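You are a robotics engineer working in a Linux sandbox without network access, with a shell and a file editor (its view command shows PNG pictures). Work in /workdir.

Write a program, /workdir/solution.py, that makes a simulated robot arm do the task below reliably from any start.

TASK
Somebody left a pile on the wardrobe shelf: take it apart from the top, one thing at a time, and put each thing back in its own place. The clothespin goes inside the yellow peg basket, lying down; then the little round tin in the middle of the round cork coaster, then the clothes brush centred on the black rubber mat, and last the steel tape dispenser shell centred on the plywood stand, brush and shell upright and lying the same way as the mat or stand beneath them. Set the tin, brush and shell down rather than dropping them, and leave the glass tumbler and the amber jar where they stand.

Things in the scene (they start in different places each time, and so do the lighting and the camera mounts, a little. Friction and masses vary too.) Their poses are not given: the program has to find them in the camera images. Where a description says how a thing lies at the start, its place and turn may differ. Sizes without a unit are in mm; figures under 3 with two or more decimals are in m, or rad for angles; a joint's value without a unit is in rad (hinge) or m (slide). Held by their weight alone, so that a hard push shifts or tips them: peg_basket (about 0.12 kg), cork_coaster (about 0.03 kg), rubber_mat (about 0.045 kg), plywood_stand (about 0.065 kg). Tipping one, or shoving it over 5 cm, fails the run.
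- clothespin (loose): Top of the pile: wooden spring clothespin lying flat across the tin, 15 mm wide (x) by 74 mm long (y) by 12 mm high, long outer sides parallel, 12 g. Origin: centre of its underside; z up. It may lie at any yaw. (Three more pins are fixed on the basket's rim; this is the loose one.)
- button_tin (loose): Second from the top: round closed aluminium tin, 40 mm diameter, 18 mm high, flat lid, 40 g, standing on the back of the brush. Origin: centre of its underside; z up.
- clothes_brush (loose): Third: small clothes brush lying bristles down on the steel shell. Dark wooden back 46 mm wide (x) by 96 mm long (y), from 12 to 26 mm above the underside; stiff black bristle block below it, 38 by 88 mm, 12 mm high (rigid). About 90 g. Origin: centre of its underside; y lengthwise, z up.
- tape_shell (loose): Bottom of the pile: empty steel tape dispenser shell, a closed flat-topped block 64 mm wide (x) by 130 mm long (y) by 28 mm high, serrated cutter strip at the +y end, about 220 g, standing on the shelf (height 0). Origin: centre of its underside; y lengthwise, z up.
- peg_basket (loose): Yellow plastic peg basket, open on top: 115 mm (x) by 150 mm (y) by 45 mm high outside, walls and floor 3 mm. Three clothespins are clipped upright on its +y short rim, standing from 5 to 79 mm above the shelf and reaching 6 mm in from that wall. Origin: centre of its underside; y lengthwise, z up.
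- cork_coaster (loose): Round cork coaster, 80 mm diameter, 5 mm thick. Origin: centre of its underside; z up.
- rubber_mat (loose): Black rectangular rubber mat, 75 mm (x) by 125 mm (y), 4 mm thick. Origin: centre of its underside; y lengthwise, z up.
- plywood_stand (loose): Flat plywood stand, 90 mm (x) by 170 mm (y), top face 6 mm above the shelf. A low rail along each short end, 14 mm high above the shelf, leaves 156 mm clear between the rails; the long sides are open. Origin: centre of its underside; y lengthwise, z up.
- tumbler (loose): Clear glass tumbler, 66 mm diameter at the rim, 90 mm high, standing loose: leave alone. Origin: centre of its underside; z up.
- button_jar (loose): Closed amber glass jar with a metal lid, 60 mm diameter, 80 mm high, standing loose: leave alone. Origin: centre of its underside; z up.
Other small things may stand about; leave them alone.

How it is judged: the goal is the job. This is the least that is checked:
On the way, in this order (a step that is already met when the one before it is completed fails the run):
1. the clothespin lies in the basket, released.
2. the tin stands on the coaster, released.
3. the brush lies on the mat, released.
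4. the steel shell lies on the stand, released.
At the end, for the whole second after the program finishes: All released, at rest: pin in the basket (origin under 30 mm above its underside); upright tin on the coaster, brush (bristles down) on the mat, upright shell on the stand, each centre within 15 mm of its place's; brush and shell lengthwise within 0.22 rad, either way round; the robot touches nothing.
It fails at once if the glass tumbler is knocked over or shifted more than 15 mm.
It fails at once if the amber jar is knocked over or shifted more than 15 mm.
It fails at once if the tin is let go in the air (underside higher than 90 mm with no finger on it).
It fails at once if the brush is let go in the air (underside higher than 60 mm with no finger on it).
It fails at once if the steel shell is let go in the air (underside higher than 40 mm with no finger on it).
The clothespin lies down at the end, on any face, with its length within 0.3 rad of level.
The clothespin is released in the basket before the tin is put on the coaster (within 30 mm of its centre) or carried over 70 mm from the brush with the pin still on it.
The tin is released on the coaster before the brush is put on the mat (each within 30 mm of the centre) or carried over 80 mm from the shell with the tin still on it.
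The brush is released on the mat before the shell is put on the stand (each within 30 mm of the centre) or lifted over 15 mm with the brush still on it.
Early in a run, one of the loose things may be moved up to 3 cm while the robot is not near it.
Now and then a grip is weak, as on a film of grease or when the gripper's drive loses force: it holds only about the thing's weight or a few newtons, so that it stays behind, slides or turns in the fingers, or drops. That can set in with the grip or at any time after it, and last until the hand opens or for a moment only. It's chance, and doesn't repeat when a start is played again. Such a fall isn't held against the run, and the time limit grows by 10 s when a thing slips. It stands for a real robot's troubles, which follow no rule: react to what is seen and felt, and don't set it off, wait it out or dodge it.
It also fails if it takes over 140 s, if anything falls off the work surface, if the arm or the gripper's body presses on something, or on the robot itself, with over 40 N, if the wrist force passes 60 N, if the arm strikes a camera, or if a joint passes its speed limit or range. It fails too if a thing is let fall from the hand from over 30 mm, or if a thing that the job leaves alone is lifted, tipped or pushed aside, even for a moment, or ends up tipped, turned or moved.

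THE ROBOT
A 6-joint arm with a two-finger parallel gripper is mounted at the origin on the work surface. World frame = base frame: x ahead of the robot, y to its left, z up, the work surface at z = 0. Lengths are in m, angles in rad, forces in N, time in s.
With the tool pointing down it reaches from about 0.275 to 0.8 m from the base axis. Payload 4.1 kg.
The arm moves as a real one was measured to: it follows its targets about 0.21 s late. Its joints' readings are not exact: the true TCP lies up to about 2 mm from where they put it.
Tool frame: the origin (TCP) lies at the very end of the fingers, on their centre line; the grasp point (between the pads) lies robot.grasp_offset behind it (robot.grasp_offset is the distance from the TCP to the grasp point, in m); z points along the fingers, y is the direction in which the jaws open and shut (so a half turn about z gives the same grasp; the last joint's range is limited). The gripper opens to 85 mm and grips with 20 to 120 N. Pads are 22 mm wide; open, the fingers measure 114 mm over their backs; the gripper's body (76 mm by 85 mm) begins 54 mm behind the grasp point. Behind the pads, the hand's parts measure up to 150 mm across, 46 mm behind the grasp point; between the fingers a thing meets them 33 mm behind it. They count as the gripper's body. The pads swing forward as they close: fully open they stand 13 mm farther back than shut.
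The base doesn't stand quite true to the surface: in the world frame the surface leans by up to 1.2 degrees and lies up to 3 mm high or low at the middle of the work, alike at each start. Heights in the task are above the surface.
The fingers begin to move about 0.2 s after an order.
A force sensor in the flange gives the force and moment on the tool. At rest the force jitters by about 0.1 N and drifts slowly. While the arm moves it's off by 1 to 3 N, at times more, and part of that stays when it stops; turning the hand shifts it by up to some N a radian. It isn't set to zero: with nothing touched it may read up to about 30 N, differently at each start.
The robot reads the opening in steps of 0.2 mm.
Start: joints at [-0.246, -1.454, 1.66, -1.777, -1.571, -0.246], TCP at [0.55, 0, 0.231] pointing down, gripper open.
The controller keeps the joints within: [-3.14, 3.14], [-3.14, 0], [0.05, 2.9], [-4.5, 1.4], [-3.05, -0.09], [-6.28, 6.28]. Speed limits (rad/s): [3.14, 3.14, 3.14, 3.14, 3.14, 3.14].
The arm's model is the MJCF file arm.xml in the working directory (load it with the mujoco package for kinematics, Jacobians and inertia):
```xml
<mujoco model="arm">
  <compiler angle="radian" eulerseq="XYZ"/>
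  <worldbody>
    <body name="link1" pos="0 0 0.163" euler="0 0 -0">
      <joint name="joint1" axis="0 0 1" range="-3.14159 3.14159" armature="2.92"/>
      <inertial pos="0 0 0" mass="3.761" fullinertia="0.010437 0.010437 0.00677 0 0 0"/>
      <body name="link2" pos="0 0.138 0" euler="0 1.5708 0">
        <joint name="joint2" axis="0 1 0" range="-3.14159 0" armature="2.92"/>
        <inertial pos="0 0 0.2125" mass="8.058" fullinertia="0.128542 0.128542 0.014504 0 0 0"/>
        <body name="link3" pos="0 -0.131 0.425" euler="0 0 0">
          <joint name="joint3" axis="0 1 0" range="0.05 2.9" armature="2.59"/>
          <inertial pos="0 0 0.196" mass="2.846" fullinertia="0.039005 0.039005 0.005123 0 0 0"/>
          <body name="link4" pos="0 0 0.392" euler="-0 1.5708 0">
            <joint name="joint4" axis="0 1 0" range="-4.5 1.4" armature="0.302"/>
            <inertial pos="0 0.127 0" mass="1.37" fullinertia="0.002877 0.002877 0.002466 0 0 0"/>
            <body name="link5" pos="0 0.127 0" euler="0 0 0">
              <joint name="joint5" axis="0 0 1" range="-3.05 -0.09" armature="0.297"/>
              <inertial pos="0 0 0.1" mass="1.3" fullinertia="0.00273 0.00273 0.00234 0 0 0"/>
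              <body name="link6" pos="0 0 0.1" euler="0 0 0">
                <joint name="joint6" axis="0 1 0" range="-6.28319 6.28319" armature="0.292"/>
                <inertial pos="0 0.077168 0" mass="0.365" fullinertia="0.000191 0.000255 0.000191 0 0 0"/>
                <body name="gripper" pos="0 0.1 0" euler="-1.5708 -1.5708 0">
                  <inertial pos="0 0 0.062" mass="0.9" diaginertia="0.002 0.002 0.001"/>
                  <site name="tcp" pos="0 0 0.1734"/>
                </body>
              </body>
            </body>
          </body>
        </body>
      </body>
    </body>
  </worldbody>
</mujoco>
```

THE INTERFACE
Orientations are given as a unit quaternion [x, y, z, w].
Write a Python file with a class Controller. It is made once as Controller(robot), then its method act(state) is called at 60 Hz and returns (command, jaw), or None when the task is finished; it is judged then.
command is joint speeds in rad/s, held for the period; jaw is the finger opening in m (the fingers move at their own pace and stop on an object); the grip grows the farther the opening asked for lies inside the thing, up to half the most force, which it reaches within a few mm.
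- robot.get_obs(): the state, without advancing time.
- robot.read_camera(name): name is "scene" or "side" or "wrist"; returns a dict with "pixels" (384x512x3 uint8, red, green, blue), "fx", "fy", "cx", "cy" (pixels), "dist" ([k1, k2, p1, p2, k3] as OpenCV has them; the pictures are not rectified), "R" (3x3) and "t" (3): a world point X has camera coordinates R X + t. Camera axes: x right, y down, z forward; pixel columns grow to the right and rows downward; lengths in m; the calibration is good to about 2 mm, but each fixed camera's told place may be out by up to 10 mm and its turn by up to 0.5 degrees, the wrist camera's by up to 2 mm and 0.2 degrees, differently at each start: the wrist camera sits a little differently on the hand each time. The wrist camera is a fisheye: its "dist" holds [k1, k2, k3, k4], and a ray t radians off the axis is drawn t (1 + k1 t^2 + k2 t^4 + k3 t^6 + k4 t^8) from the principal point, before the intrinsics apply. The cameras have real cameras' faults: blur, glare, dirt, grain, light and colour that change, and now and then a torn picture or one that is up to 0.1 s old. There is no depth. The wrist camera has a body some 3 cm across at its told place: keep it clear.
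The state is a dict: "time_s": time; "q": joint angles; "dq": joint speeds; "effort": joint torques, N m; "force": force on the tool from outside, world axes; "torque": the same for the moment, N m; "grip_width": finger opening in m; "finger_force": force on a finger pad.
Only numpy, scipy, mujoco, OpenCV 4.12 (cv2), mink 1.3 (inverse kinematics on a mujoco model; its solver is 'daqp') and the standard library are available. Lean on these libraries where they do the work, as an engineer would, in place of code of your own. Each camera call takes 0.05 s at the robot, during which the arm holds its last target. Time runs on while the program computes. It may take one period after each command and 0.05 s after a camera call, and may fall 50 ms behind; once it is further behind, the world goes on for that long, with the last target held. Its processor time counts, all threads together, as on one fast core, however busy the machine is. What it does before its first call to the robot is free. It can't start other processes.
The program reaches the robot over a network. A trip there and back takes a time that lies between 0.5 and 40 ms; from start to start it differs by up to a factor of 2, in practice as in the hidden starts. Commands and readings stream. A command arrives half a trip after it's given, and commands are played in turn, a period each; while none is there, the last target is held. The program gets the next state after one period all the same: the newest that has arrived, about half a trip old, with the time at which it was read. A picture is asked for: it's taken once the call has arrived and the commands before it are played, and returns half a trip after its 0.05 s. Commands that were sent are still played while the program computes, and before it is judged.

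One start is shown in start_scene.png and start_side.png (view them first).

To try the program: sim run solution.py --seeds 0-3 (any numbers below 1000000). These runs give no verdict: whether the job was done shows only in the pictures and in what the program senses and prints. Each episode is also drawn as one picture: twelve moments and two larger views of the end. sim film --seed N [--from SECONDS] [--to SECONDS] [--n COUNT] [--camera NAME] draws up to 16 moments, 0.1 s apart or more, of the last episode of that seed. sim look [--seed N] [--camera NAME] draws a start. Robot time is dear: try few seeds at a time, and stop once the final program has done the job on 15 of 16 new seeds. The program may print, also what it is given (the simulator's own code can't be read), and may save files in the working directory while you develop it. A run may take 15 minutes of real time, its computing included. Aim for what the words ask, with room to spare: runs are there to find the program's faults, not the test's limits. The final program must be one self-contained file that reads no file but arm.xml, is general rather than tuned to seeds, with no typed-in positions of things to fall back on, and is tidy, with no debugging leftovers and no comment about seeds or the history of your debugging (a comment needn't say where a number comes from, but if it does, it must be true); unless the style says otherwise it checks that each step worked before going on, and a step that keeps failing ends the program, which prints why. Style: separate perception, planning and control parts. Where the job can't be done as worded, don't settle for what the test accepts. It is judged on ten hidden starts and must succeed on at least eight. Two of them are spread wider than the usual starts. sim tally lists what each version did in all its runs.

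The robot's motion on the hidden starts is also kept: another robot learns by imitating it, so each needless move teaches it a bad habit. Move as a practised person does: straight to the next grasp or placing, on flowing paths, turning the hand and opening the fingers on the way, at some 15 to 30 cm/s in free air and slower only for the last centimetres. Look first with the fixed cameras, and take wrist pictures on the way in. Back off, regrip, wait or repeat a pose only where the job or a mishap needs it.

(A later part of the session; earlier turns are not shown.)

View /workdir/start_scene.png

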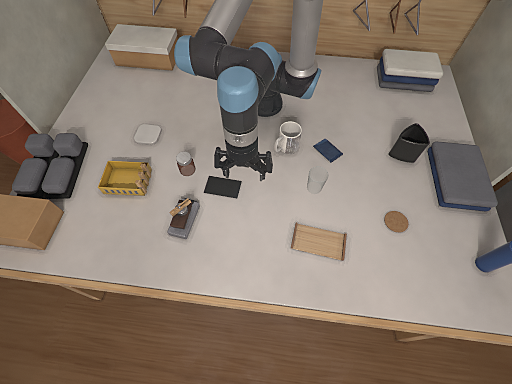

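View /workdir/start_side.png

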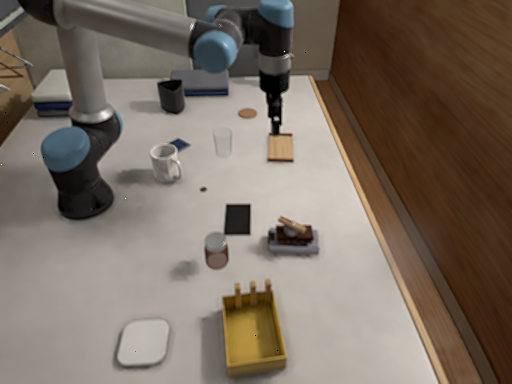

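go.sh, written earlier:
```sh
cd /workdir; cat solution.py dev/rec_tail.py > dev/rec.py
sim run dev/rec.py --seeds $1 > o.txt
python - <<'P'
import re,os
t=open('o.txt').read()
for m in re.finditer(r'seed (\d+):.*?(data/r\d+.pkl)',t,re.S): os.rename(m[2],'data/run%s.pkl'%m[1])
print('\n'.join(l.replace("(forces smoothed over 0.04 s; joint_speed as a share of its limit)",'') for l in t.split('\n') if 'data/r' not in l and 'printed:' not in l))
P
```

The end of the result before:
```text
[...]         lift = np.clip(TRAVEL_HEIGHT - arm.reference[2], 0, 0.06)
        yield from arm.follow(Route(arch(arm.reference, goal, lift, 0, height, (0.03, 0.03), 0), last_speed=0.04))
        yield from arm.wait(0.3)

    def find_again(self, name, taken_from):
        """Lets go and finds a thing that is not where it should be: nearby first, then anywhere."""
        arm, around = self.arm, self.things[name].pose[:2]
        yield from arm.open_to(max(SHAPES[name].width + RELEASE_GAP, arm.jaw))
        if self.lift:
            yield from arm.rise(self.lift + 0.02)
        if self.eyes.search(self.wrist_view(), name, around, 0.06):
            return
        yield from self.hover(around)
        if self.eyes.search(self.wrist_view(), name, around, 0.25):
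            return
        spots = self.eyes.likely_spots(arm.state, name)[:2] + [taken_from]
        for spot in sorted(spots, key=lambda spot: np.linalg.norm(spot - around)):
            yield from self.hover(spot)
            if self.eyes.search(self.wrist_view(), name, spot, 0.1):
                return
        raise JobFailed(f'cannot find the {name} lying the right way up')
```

```bash
cd /workdir; export OMP_NUM_THREADS=1; sed -n 125,128p solution.py; python - <<'E'
import sys,re;sys.path.insert(0,'dev');from ed import edit
s=open('solution.py').read()
def between(a,b): i=s.index(a);return s[i:s.index(b,i)]
edit(
("def look(self, camera, state, grip=None):","def look(self, camera, state):"),
("""        hulls = hand_hulls(state['grip_width']) + ([grip.hull()] if grip else [])
        blockers = [transform(hand, hull) for hull in hulls]
""","""        blockers = [transform(hand, hull) for hull in hand_hulls(state['grip_width'])]
"""),
("""        self.in_scene = {}  # the fits""","""        self.in_scene = {}   # the fits"""),("        self.mount = None   #","        self.mount = None    #"),
(between("SHELL_WINDOW = ","PILE = ("),"""SHELL_WINDOW = 0.001 * np.array([[x, y, 28] for x, y in [
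    (59, -12), (54, -12), (53, -6), (53, 6), (54, 12), (59, 12),
    (59, -22), (54, -22), (43, -6), (43, 6), (54, 22), (59, 22)]])
"""),
("""                spots += islice((spot for spot in colour_spots(view, shape, base, colour)
                                 if np.linalg.norm(spot - around) < reach and self.seat_height(name, spot) == base), 4)
""","""                spots += [spot for spot in colour_spots(view, shape, base, colour)
                          if np.linalg.norm(spot - around) < reach and self.seat_height(name, spot) == base][:4]
"""),
("""class Fit:
    pose: np.ndarray
    score: float
    seen: float
    fixed: float
""","""class Fit:
    \"\"\"A pose found in one view. `seen` and `fixed` are the two shares of View.coverage.\"\"\"
    pose: np.ndarray
    score: float
    seen: float
    fixed: float
"""),
("        yield from self.wait(0.22)\n        yield from self.wait(0.7, lambda","        yield from self.wait(0.9, lambda"),
("""        arm.jaw = width - self.SQUEEZE * (3 if careful else 1)
        yield arm.command(arm.reference)
        self.eyes.refresh(arm.state, [PLACES[later] for later in PILE[PILE.index(name):]] + list(BYSTANDERS))
""","""        yield from self.start_fingers(width - self.SQUEEZE * (3 if careful else 1), PILE[PILE.index(name):])
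"""),
("""        yield from arm.open_to(thing.shape.width + RELEASE_GAP)
        view""","""        yield from self.start_fingers(thing.shape.width + RELEASE_GAP, PILE[PILE.index(name) + 1:])
        yield from arm.open_to(arm.jaw)
        view"""),
("    def approach(self,",'''    def start_fingers(self, opening, remaining):
        """Orders an opening and, while the fingers get going, checks the places still to be used."""
        self.arm.jaw = opening
        yield self.arm.command(self.arm.reference)
        if remaining:
            self.eyes.refresh(self.arm.state, [*(PLACES[name] for name in remaining), *BYSTANDERS])

    def approach(self,'''),
("PLACES[name], 0.02, 0.1)","PLACES[name], 0.035, 0.1)"),
("    def put_away(self, name):\n",'    def put_away(self, name):\n        """Takes a thing to its place, trying again from wherever a mishap leaves it."""\n'),
("    LEVER = 0.16     #","    LEVER = 0.16  #"),
)
E
sed -i 's/f\[.reach.\] in(.004,.02)/f["reach"] in(.004,.02,.035)/' dev/t10.py
bash dev/go.sh 50-53
```

```text
# Points just inside the dark window at the shell's cutter end, then their neighbours on the steel.
SHELL_WINDOW = np.array([[x, y, 28] for x, y in [(59, -12), (54, -12), (53, -6), (53, 6), (54, 12), (59, 12),
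                                                 (59, -22), (54, -22), (43, -6), (43, 6), (54, 22), (59, 22)]]) / 1000
PILE = ('pin', 'tin', 'brush', 'shell')
seed 50: ran (28.06 s, 1.24 s of it while the program computed)
  peaks : {'wrist_N': 12.23, 'joint_speed': 0.46}
    <BRAKE 2.3> [7s pin ok 0.4mm] [14s tin ok 0.2mm] [20s brush ok 1.1mm -0.02] [26s shell ok 2.4mm -0.02] 
seed 51: ran (26.92 s, 1.81 s of it while the program computed)
  peaks : {'wrist_N': 11.24, 'joint_speed': 0.45}
    [7s pin ok 1.7mm] [14s tin ok 1.9mm] [19s brush ok 1.5mm 0.04] [25s shell ok 2.2mm 0.02] 
seed 52: ran (31.07 s, 0.65 s of it while the program computed)
  peaks : {'wrist_N': 11.2, 'joint_speed': 0.51}
    [7s pin ok 0.2mm] [15s tin ok 1.1mm] [23s brush ok 2.1mm -0.03] [29s shell ok 1.1mm 0.01] 
seed 53: ran (26.87 s, 0.95 s of it while the program computed)
  peaks : {'wrist_N': 12.81, 'joint_speed': 0.41}
    [6s pin ok 0.6mm] [12s tin ok 0.6mm] [19s brush ok 0.1mm -0.02] [25s shell ok 0.5mm 0.03] 
4 run
```

```bash
cd /workdir; export OMP_NUM_THREADS=1; python dev/an.py 50 0 4.5 | grep -v ' sc '; cp pics/m0.png pics/a1.png;  python dev/an.py 52 >/dev/null
```

View /workdir/pics/a1.png

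View /workdir/pics/p.png

```text
  2.0 pin     wr q0.72 s0.67 f0.21 [479.7 111.6] -0.081 d [16.2 -0.6 -1.7] b0.072
  2.3 pin     wr q0.86 s0.65 f0.28 [464.1 111.6] -0.051 d [-15.6   0.    1.7] b0.072
  2.3 tin     wr q0.84 s0.44 f0.10 [464.8 112.9] -0.051 d [0.7 1.3 0. ] b0.054
  2.8 pin     wr q0.99 s1.00 f0.42 [463.6 112.2] -0.076 d [-0.5  0.6 -1.4] b0.072
  2.8 tin     wr q0.93 s0.50 f0.16 [466.4 113. ] -0.051 d [2.8 0.8 0. ] b0.054
  3.9 pin     wr q0.83 s0.55 f0.18 [464.1 110.8] -0.076 d [ 0.5 -1.5  0. ] b0.072
```

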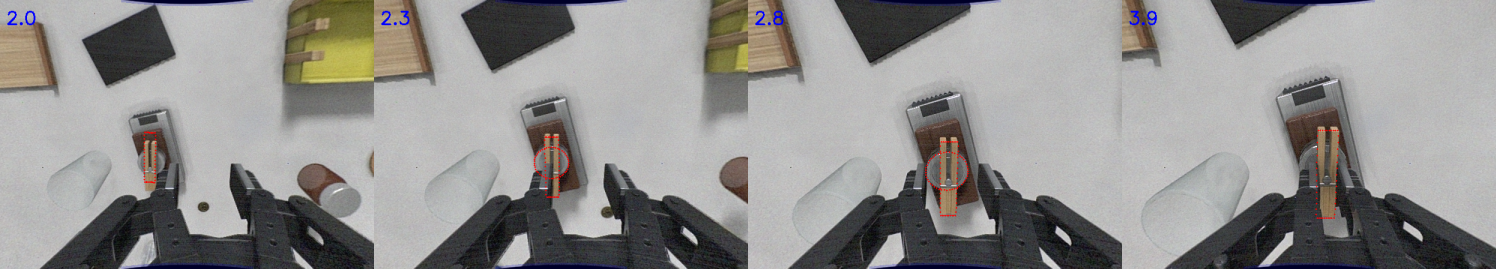

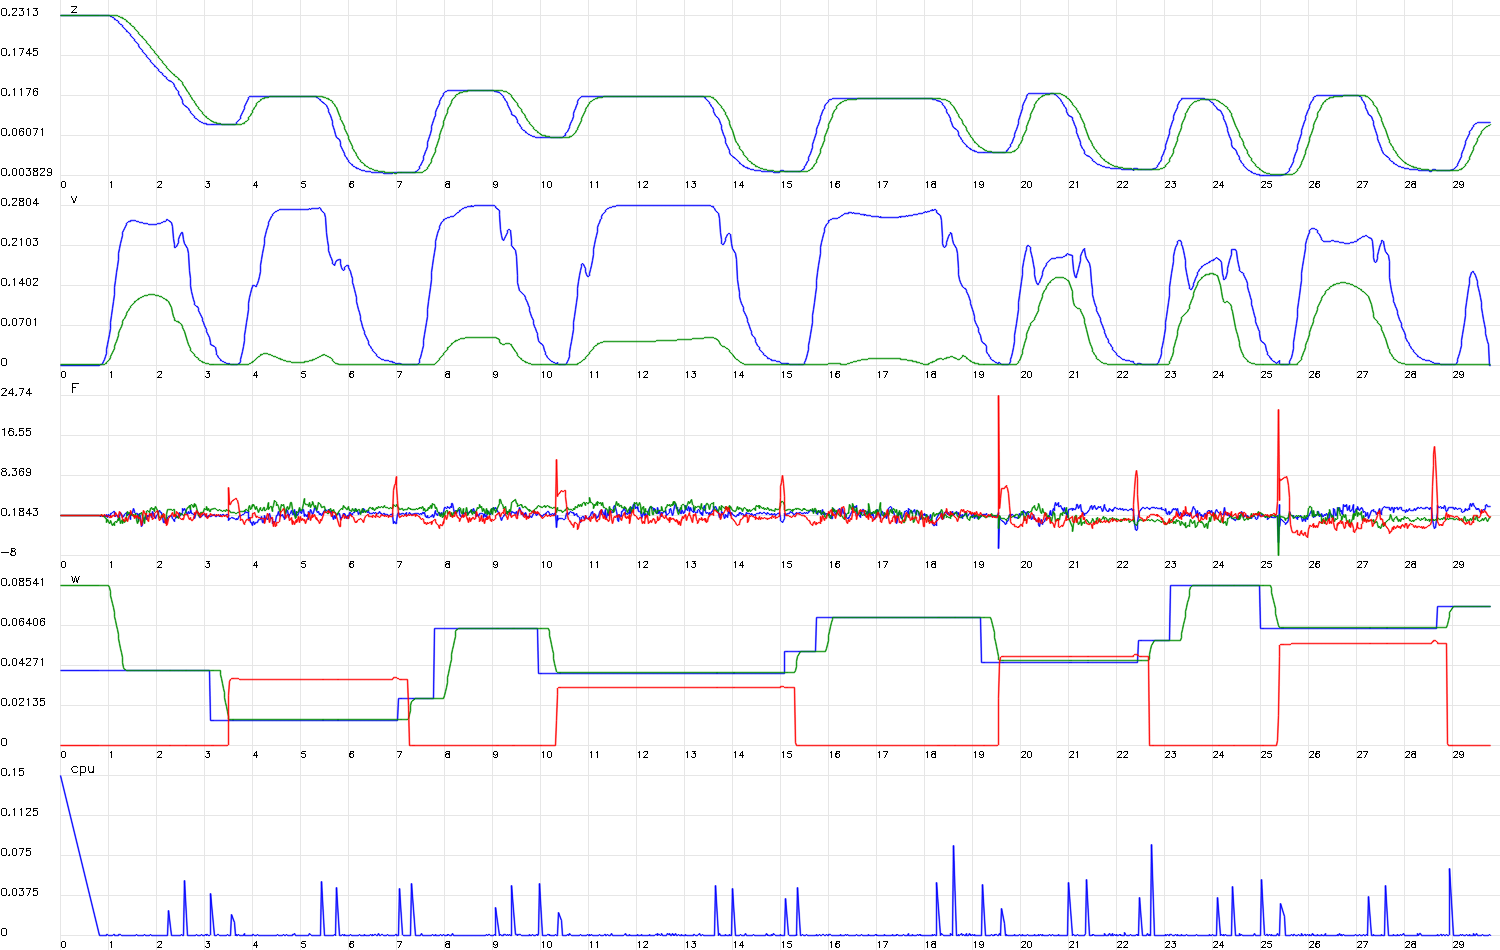

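```bash
cd /workdir; export OMP_NUM_THREADS=1; python - <<'E'
import sys,re;sys.path.insert(0,'dev');from ed import edit
edit(("if fit.quality < least + 0.15 * surprise or","if fit.quality < least + (0.4 - 0.25 * fit.seen) * surprise or"))
E
python dev/t10.py | head -8; sim run solution.py --seeds 7000-7003; sim run solution.py --seeds 7004-7007
```

```text
pin      | n78 miss  5 bad  1 p90 3.2 | n78 miss  6 bad  1 p90 2.9 | n78 miss  8 bad  1 p90 3.1
tin      | n77 miss 12 bad  0 p90 2.7 | n77 miss 17 bad  0 p90 3.1 | n77 miss 28 bad  0 p90 2.6
brush    | n78 miss  4 bad  0 p90 3.9 | n78 miss  8 bad  0 p90 4.2 | n78 miss 13 bad  1 p90 4.1
shell    | n71 miss  0 bad  0 p90 2.7 | n71 miss  0 bad  1 p90 3.1 | n71 miss  1 bad  1 p90 2.8
basket   | n68 miss  0 bad  4 p90 3.4 | n68 miss  3 bad  3 p90 5.0 | n68 miss 11 bad  3 p90 2.7
coaster  | n56 miss  3 bad  0 p90 1.7 | n56 miss  5 bad  0 p90 1.9 | n56 miss  8 bad  0 p90 1.7
mat      | n56 miss  6 bad  0 p90 2.2 | n56 miss 10 bad  0 p90 2.6 | n56 miss 14 bad  0 p90 2.4
stand    | n57 miss 20 bad  0 p90 3.6 | n57 miss 26 bad  0 p90 4.6 | n57 miss 39 bad  1 p90 2.9
seed 7000: ran (27.27 s, 0.98 s of it while the program computed)
  peaks (forces smoothed over 0.04 s; joint_speed as a share of its limit): {'wrist_N': 9.91, 'joint_speed': 0.5}
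  printed:
       6.9 s  the pin is in its place
      13.5 s  the tin is in its place
      19.5 s  the brush is in its place
      25.1 s  the shell is in its place
seed 7001: ran (36.48 s, 0.76 s of it while the program computed)
  peaks (forces smoothed over 0.04 s; joint_speed as a share of its limit): {'wrist_N': 10.24, 'joint_speed': 0.34}
  printed:
       8.0 s  the pin is in its place
      16.8 s  the tin is in its place
      25.3 s  the brush is in its place
      28.8 s  the grip on the shell is weak
      34.3 s  the shell is in its place
seed 7002: ran (30.5 s, 0.61 s of it while the program computed)
  peaks (forces smoothed over 0.04 s; joint_speed as a share of its limit): {'wrist_N': 16.28, 'joint_speed': 0.27}
  printed:
       7.5 s  the pin is in its place
      13.7 s  the tin is in its place
      21.0 s  the brush is in its place
      28.4 s  the shell is in its place
seed 7003: ran (26.7 s, 0.63 s of it while the program computed)
  peaks (forces smoothed over 0.04 s; joint_speed as a share of its limit): {'wrist_N': 9.38, 'joint_speed': 0.46}
  printed:
       5.5 s  the pin is in its place
      11.5 s  the tin is in its place
      18.5 s  the brush is in its place
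      24.6 s  the shell is in its place
seed 7000 drawn, picture: /workdir/pics/film_121_7000.png
seed 7001 drawn, picture: /workdir/pics/film_121_7001.png
seed 7002 drawn, picture: /workdir/pics/film_121_7002.png
seed 7003 drawn, picture: /workdir/pics/film_121_7003.png
4 run
seed 7004: ran (28.62 s, 1.27 s of it while the program computed)
  peaks (forces smoothed over 0.04 s; joint_speed as a share of its limit): {'wrist_N': 7.8, 'joint_speed': 0.49}
  printed:
       7.9 s  the pin is in its place
      14.3 s  the tin is in its place
      20.0 s  the brush is in its place
      26.5 s  the shell is in its place
seed 7005: ran (33.81 s, 0.94 s of it while the program computed)
  peaks (forces smoothed over 0.04 s; joint_speed as a share of its limit): {'wrist_N': 11.23, 'joint_speed': 0.42}
  printed:
       6.8 s  the pin is in its place
       9.6 s  the grip on the tin is weak
      15.5 s  the tin is in its place
      23.8 s  the brush is in its place
      31.7 s  the shell is in its place
seed 7006: ran (27.42 s, 0.92 s of it while the program computed)
  peaks (forces smoothed over 0.04 s; joint_speed as a share of its limit): {'wrist_N': 8.98, 'joint_speed': 0.54}
  printed:
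       5.9 s  the pin is in its place
      11.0 s  the tin is in its place
      17.4 s  the brush is in its place
      25.3 s  the shell is in its place
seed 7007: ran (31.36 s, 0.82 s of it while the program computed)
  peaks (forces smoothed over 0.04 s; joint_speed as a share of its limit): {'wrist_N': 13.46, 'joint_speed': 0.4}
  printed:
       6.8 s  the pin is in its place
      14.2 s  the tin is in its place
      22.1 s  the brush is in its place
      29.2 s  the shell is in its place
seed 7004 drawn, picture: /workdir/pics/film_125_7004.png
seed 7005 drawn, picture: /workdir/pics/film_125_7005.png
seed 7006 drawn, picture: /workdir/pics/film_125_7006.png
seed 7007 drawn, picture: /workdir/pics/film_125_7007.png
4 run
```

```bash
cd /workdir; (sim run solution.py --seeds 7008-7011; sim run solution.py --seeds 7012-7015) | grep -v -e drawn -e printed | sed 's/(forces smoothed.*limit)//'; python - <<'E'
import cv2,glob,numpy as np
for k in range(2):
    I=[]
    for s in range(7000+8*k,7008+8*k):
        im=cv2.imread(glob.glob('pics/film_*_%d.png'%s)[0])[675:];im=cv2.resize(im,None,fx=.8,fy=.8,interpolation=cv2.INTER_AREA);cv2.putText(im,str(s),(400,25),0,.8,(0,0,255),2);I.append(im)
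    cv2.imwrite('pics/m%d.png'%k,np.vstack([np.hstack(I[j:j+2]) for j in range(0,8,2)]))
E
```

View /workdir/pics/m0.png

View /workdir/pics/m1.png

```text
seed 7008: ran (27.11 s, 0.93 s of it while the program computed)
  peaks : {'wrist_N': 6.21, 'joint_speed': 0.39}
       6.2 s  the pin is in its place
      12.4 s  the tin is in its place
      19.0 s  the brush is in its place
      25.0 s  the shell is in its place
seed 7009: ran (33.82 s, 1.72 s of it while the program computed)
  peaks : {'wrist_N': 17.79, 'joint_speed': 0.24}
       8.2 s  the pin is in its place
      15.8 s  the tin is in its place
      24.2 s  the brush is in its place
      31.7 s  the shell is in its place
seed 7010: ran (24.99 s, 0.62 s of it while the program computed)
  peaks : {'wrist_N': 12.71, 'joint_speed': 0.47}
       5.6 s  the pin is in its place
      10.6 s  the tin is in its place
      16.4 s  the brush is in its place
      22.9 s  the shell is in its place
seed 7011: ran (32.17 s, 0.45 s of it while the program computed)
  peaks : {'wrist_N': 14.03, 'joint_speed': 0.44}
       8.2 s  the pin is in its place
      14.9 s  the tin is in its place
      21.4 s  the brush is in its place
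      30.8 s  the shell is in its place
4 run
seed 7012: ran (32.67 s, 0.82 s of it while the program computed)
  peaks : {'wrist_N': 8.44, 'joint_speed': 0.49}
       8.8 s  the pin is in its place
      16.3 s  the tin is in its place
      22.9 s  the brush is in its place
      30.5 s  the shell is in its place
seed 7013: ran (32.59 s, 0.88 s of it while the program computed)
  peaks : {'wrist_N': 10.34, 'joint_speed': 0.51}
       8.6 s  the pin is in its place
      11.1 s  the grip on the tin is weak
      16.3 s  the tin is in its place
      23.0 s  the brush is in its place
      30.5 s  the shell is in its place
seed 7014: ran (34.87 s, 2.25 s of it while the program computed)
  peaks : {'wrist_N': 38.97, 'joint_speed': 0.46}
       8.8 s  the pin is in its place
      14.9 s  the tin is in its place
      22.1 s  the brush is in its place
      24.8 s  the fingers met something on the way down to the shell
      25.6 s  the fingers met something on the way down to the shell
      32.7 s  the shell is in its place
seed 7015: ran (32.92 s, 2.32 s of it while the program computed)
  peaks : {'wrist_N': 14.91, 'joint_speed': 0.46}
       9.0 s  the pin is in its place
      16.6 s  the tin is in its place
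      24.6 s  the brush is in its place
      30.8 s  the shell is in its place
4 run
```

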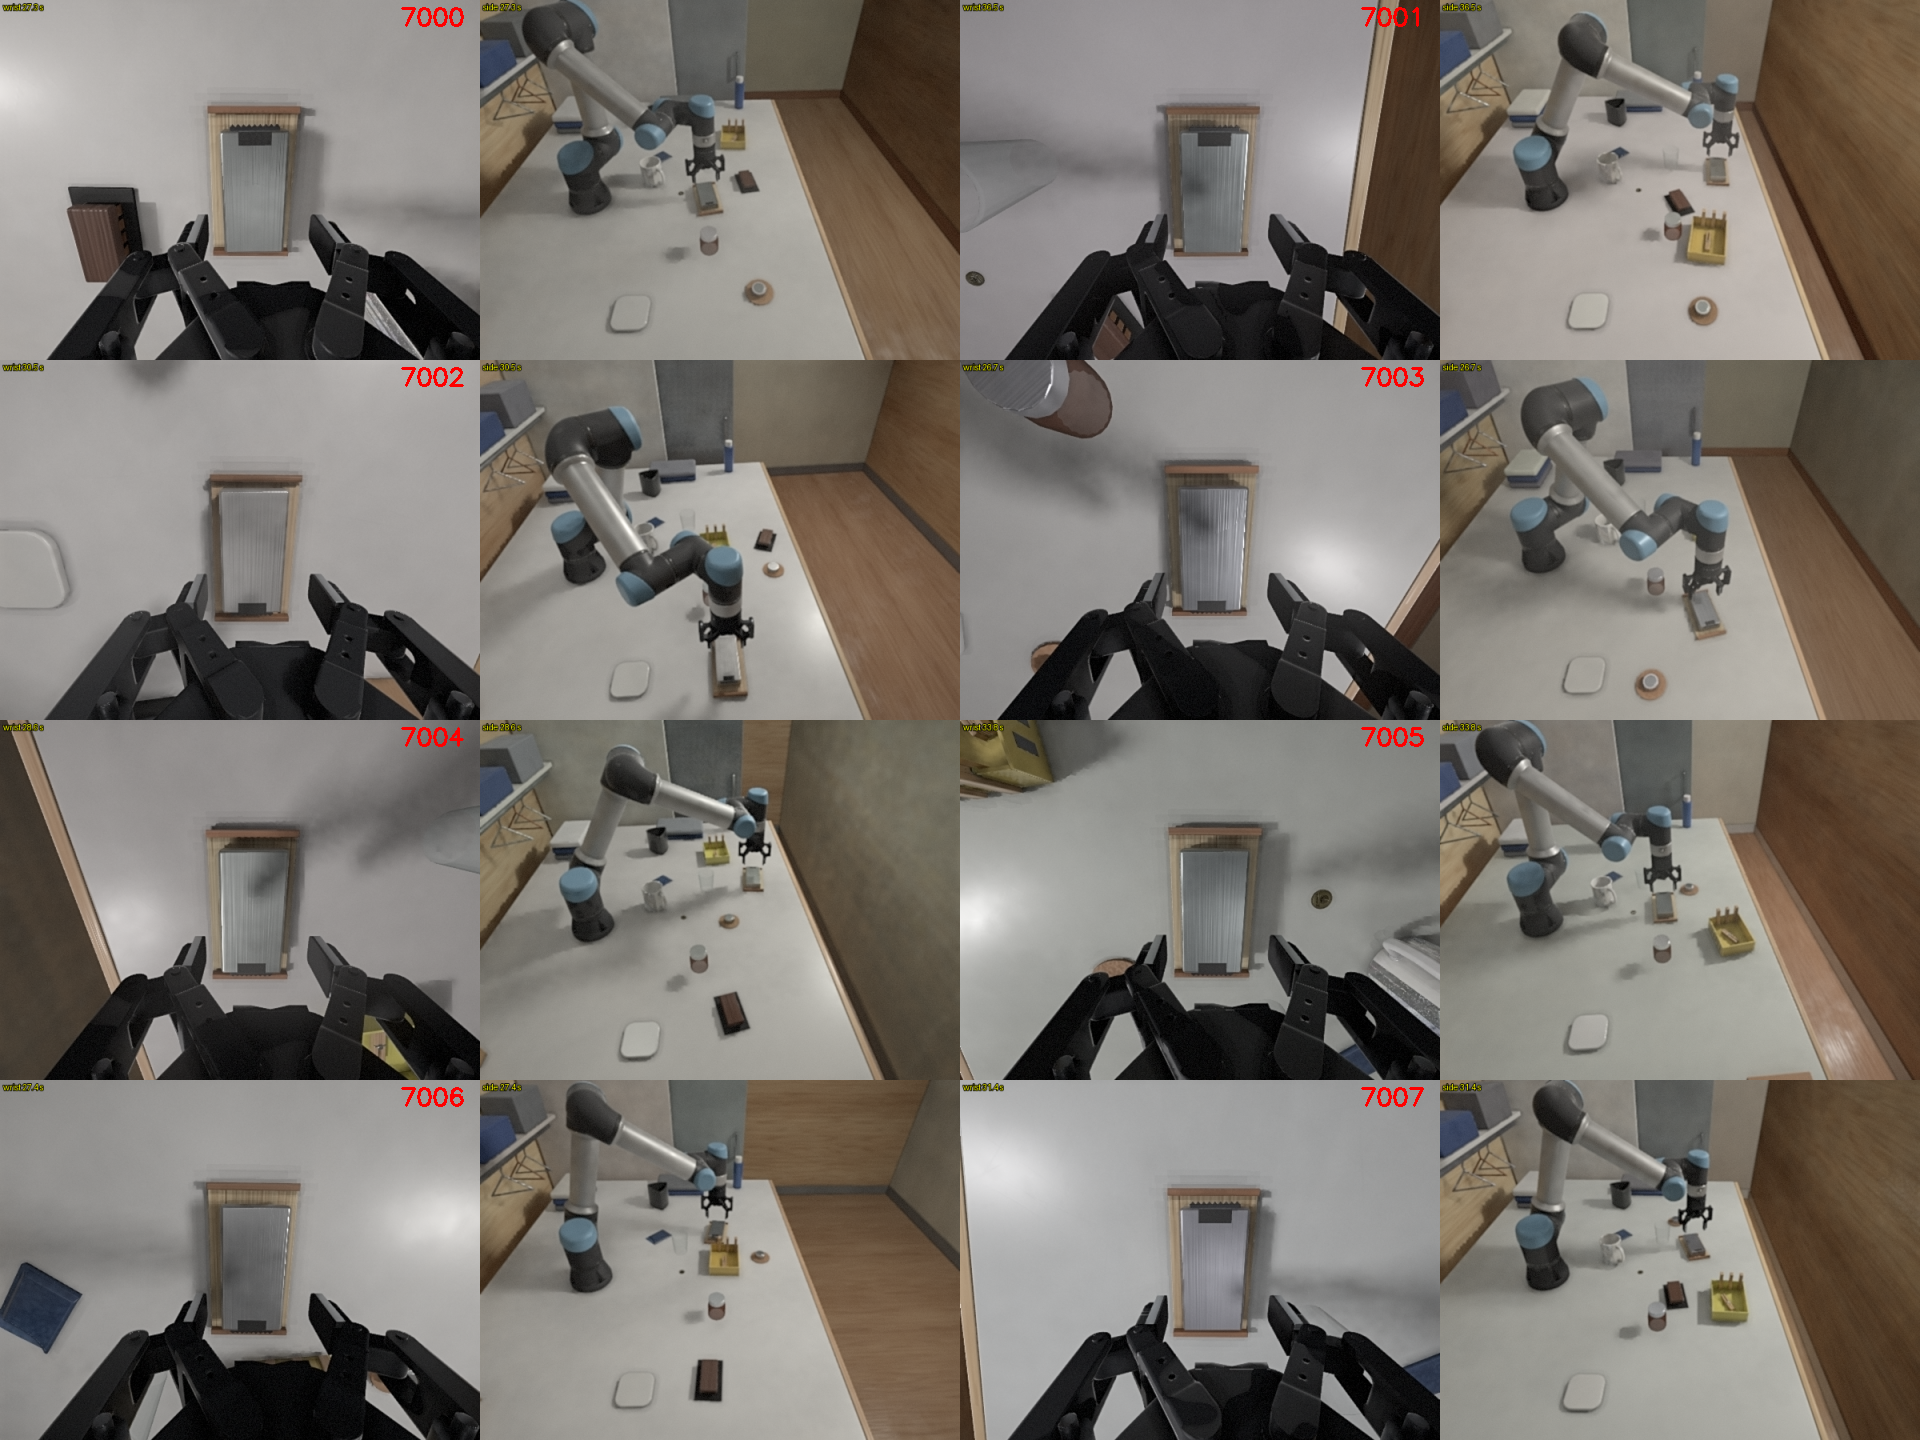

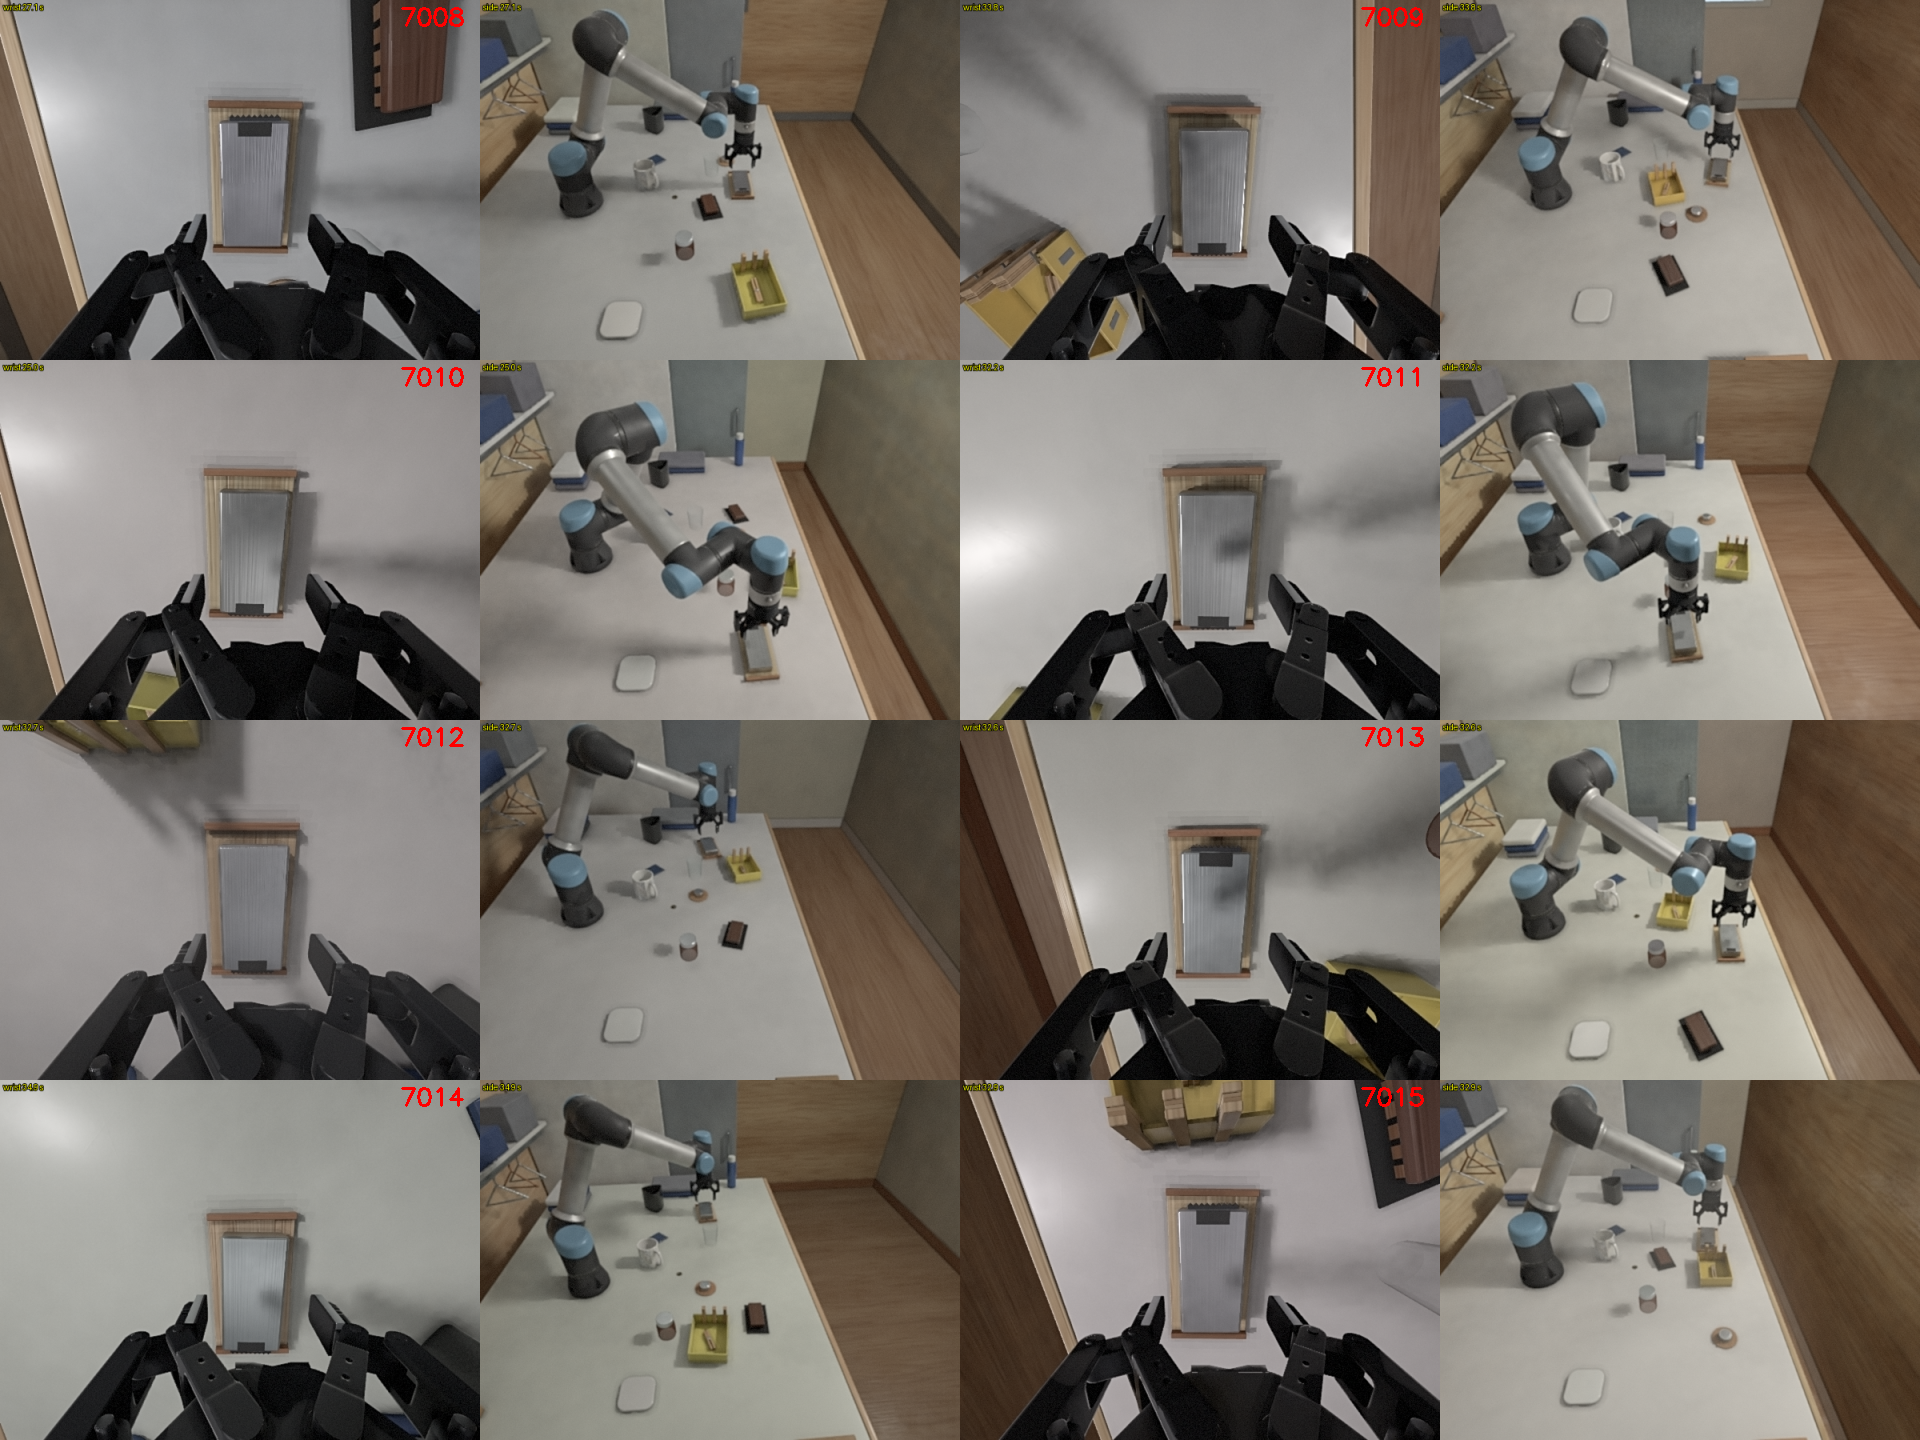

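```bash
cd /workdir; export OMP_NUM_THREADS=1; sim film --seed 7014 --from 23.8 --to 27.4 --n 12 --camera wrist | tee o2.txt; cp $(grep -o '/workdir/pics/[^ ]*png' o2.txt) pics/a1.png; bash dev/go.sh 7014; python dev/an.py 7014 21 29 | grep -v ' sc '
```

View /workdir/pics/a1.png

View /workdir/pics/p.png

```text
picture: /workdir/pics/part_0_7014.png
seed 7014: ran (33.62 s, 2.08 s of it while the program computed)
  peaks : {'wrist_N': 34.38, 'joint_speed': 0.46}
    [9s pin ok 10.5mm] [15s tin ok 0.8mm] [22s brush ok 1.3mm -0.00] 
      24.6 s  the fingers met something on the way down to the shell
    <SETDOWN 31.2 from 9.0 to 3.8> [32s shell ok 2.0mm -0.00] 
1 run

 21.9 brush   wr q0.80 s0.81 f0.35 [ 599.1 -218.3] -1.640 d [-0.7  0.6  0. ] b0.004
 21.9 mat     wr q1.06 s0.53 f0.25 [ 600.4 -218.4] -1.640 d [0.5 0.5 0. ] b0.000
 23.7 shell   wr q1.04 s0.90 f0.40 [540.2 159.1] 1.010 d [2.7 1.8 2.9] b0.000
 24.1 shell   wr q1.08 s1.00 f0.50 [540.2 159.1] 1.000 d [ 0.   0.  -0.5] b0.000
 24.6 shell   wr q1.01 s1.00 f0.50 [538.9 157.8] 1.015 d [-1.3 -1.3 57.9] b0.000
 24.6 shell   wr q1.01 s1.00 f0.50 [539.2 158. ] 1.020 d [15.2  8.  58.1] b0.000
 24.6 shell   wr q1.01 s1.00 f0.50 [539.2 158. ] 1.020 d [15.2  8.  58.1] b0.000
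 25.1 shell   wr q1.00 s1.00 f0.50 [539.7 158.3] 0.999 d [ 0.5  0.3 -1.2] b0.000
 25.5 shell   wr q1.02 s1.00 f0.50 [539.2 157.8] 1.018 d [-0.5 -0.5  1.1] b0.000
 27.6 shell   wr q1.11 s0.38 f0.13 [540.7 158.5] -2.123 d [1. 1. 0.] b0.000
```

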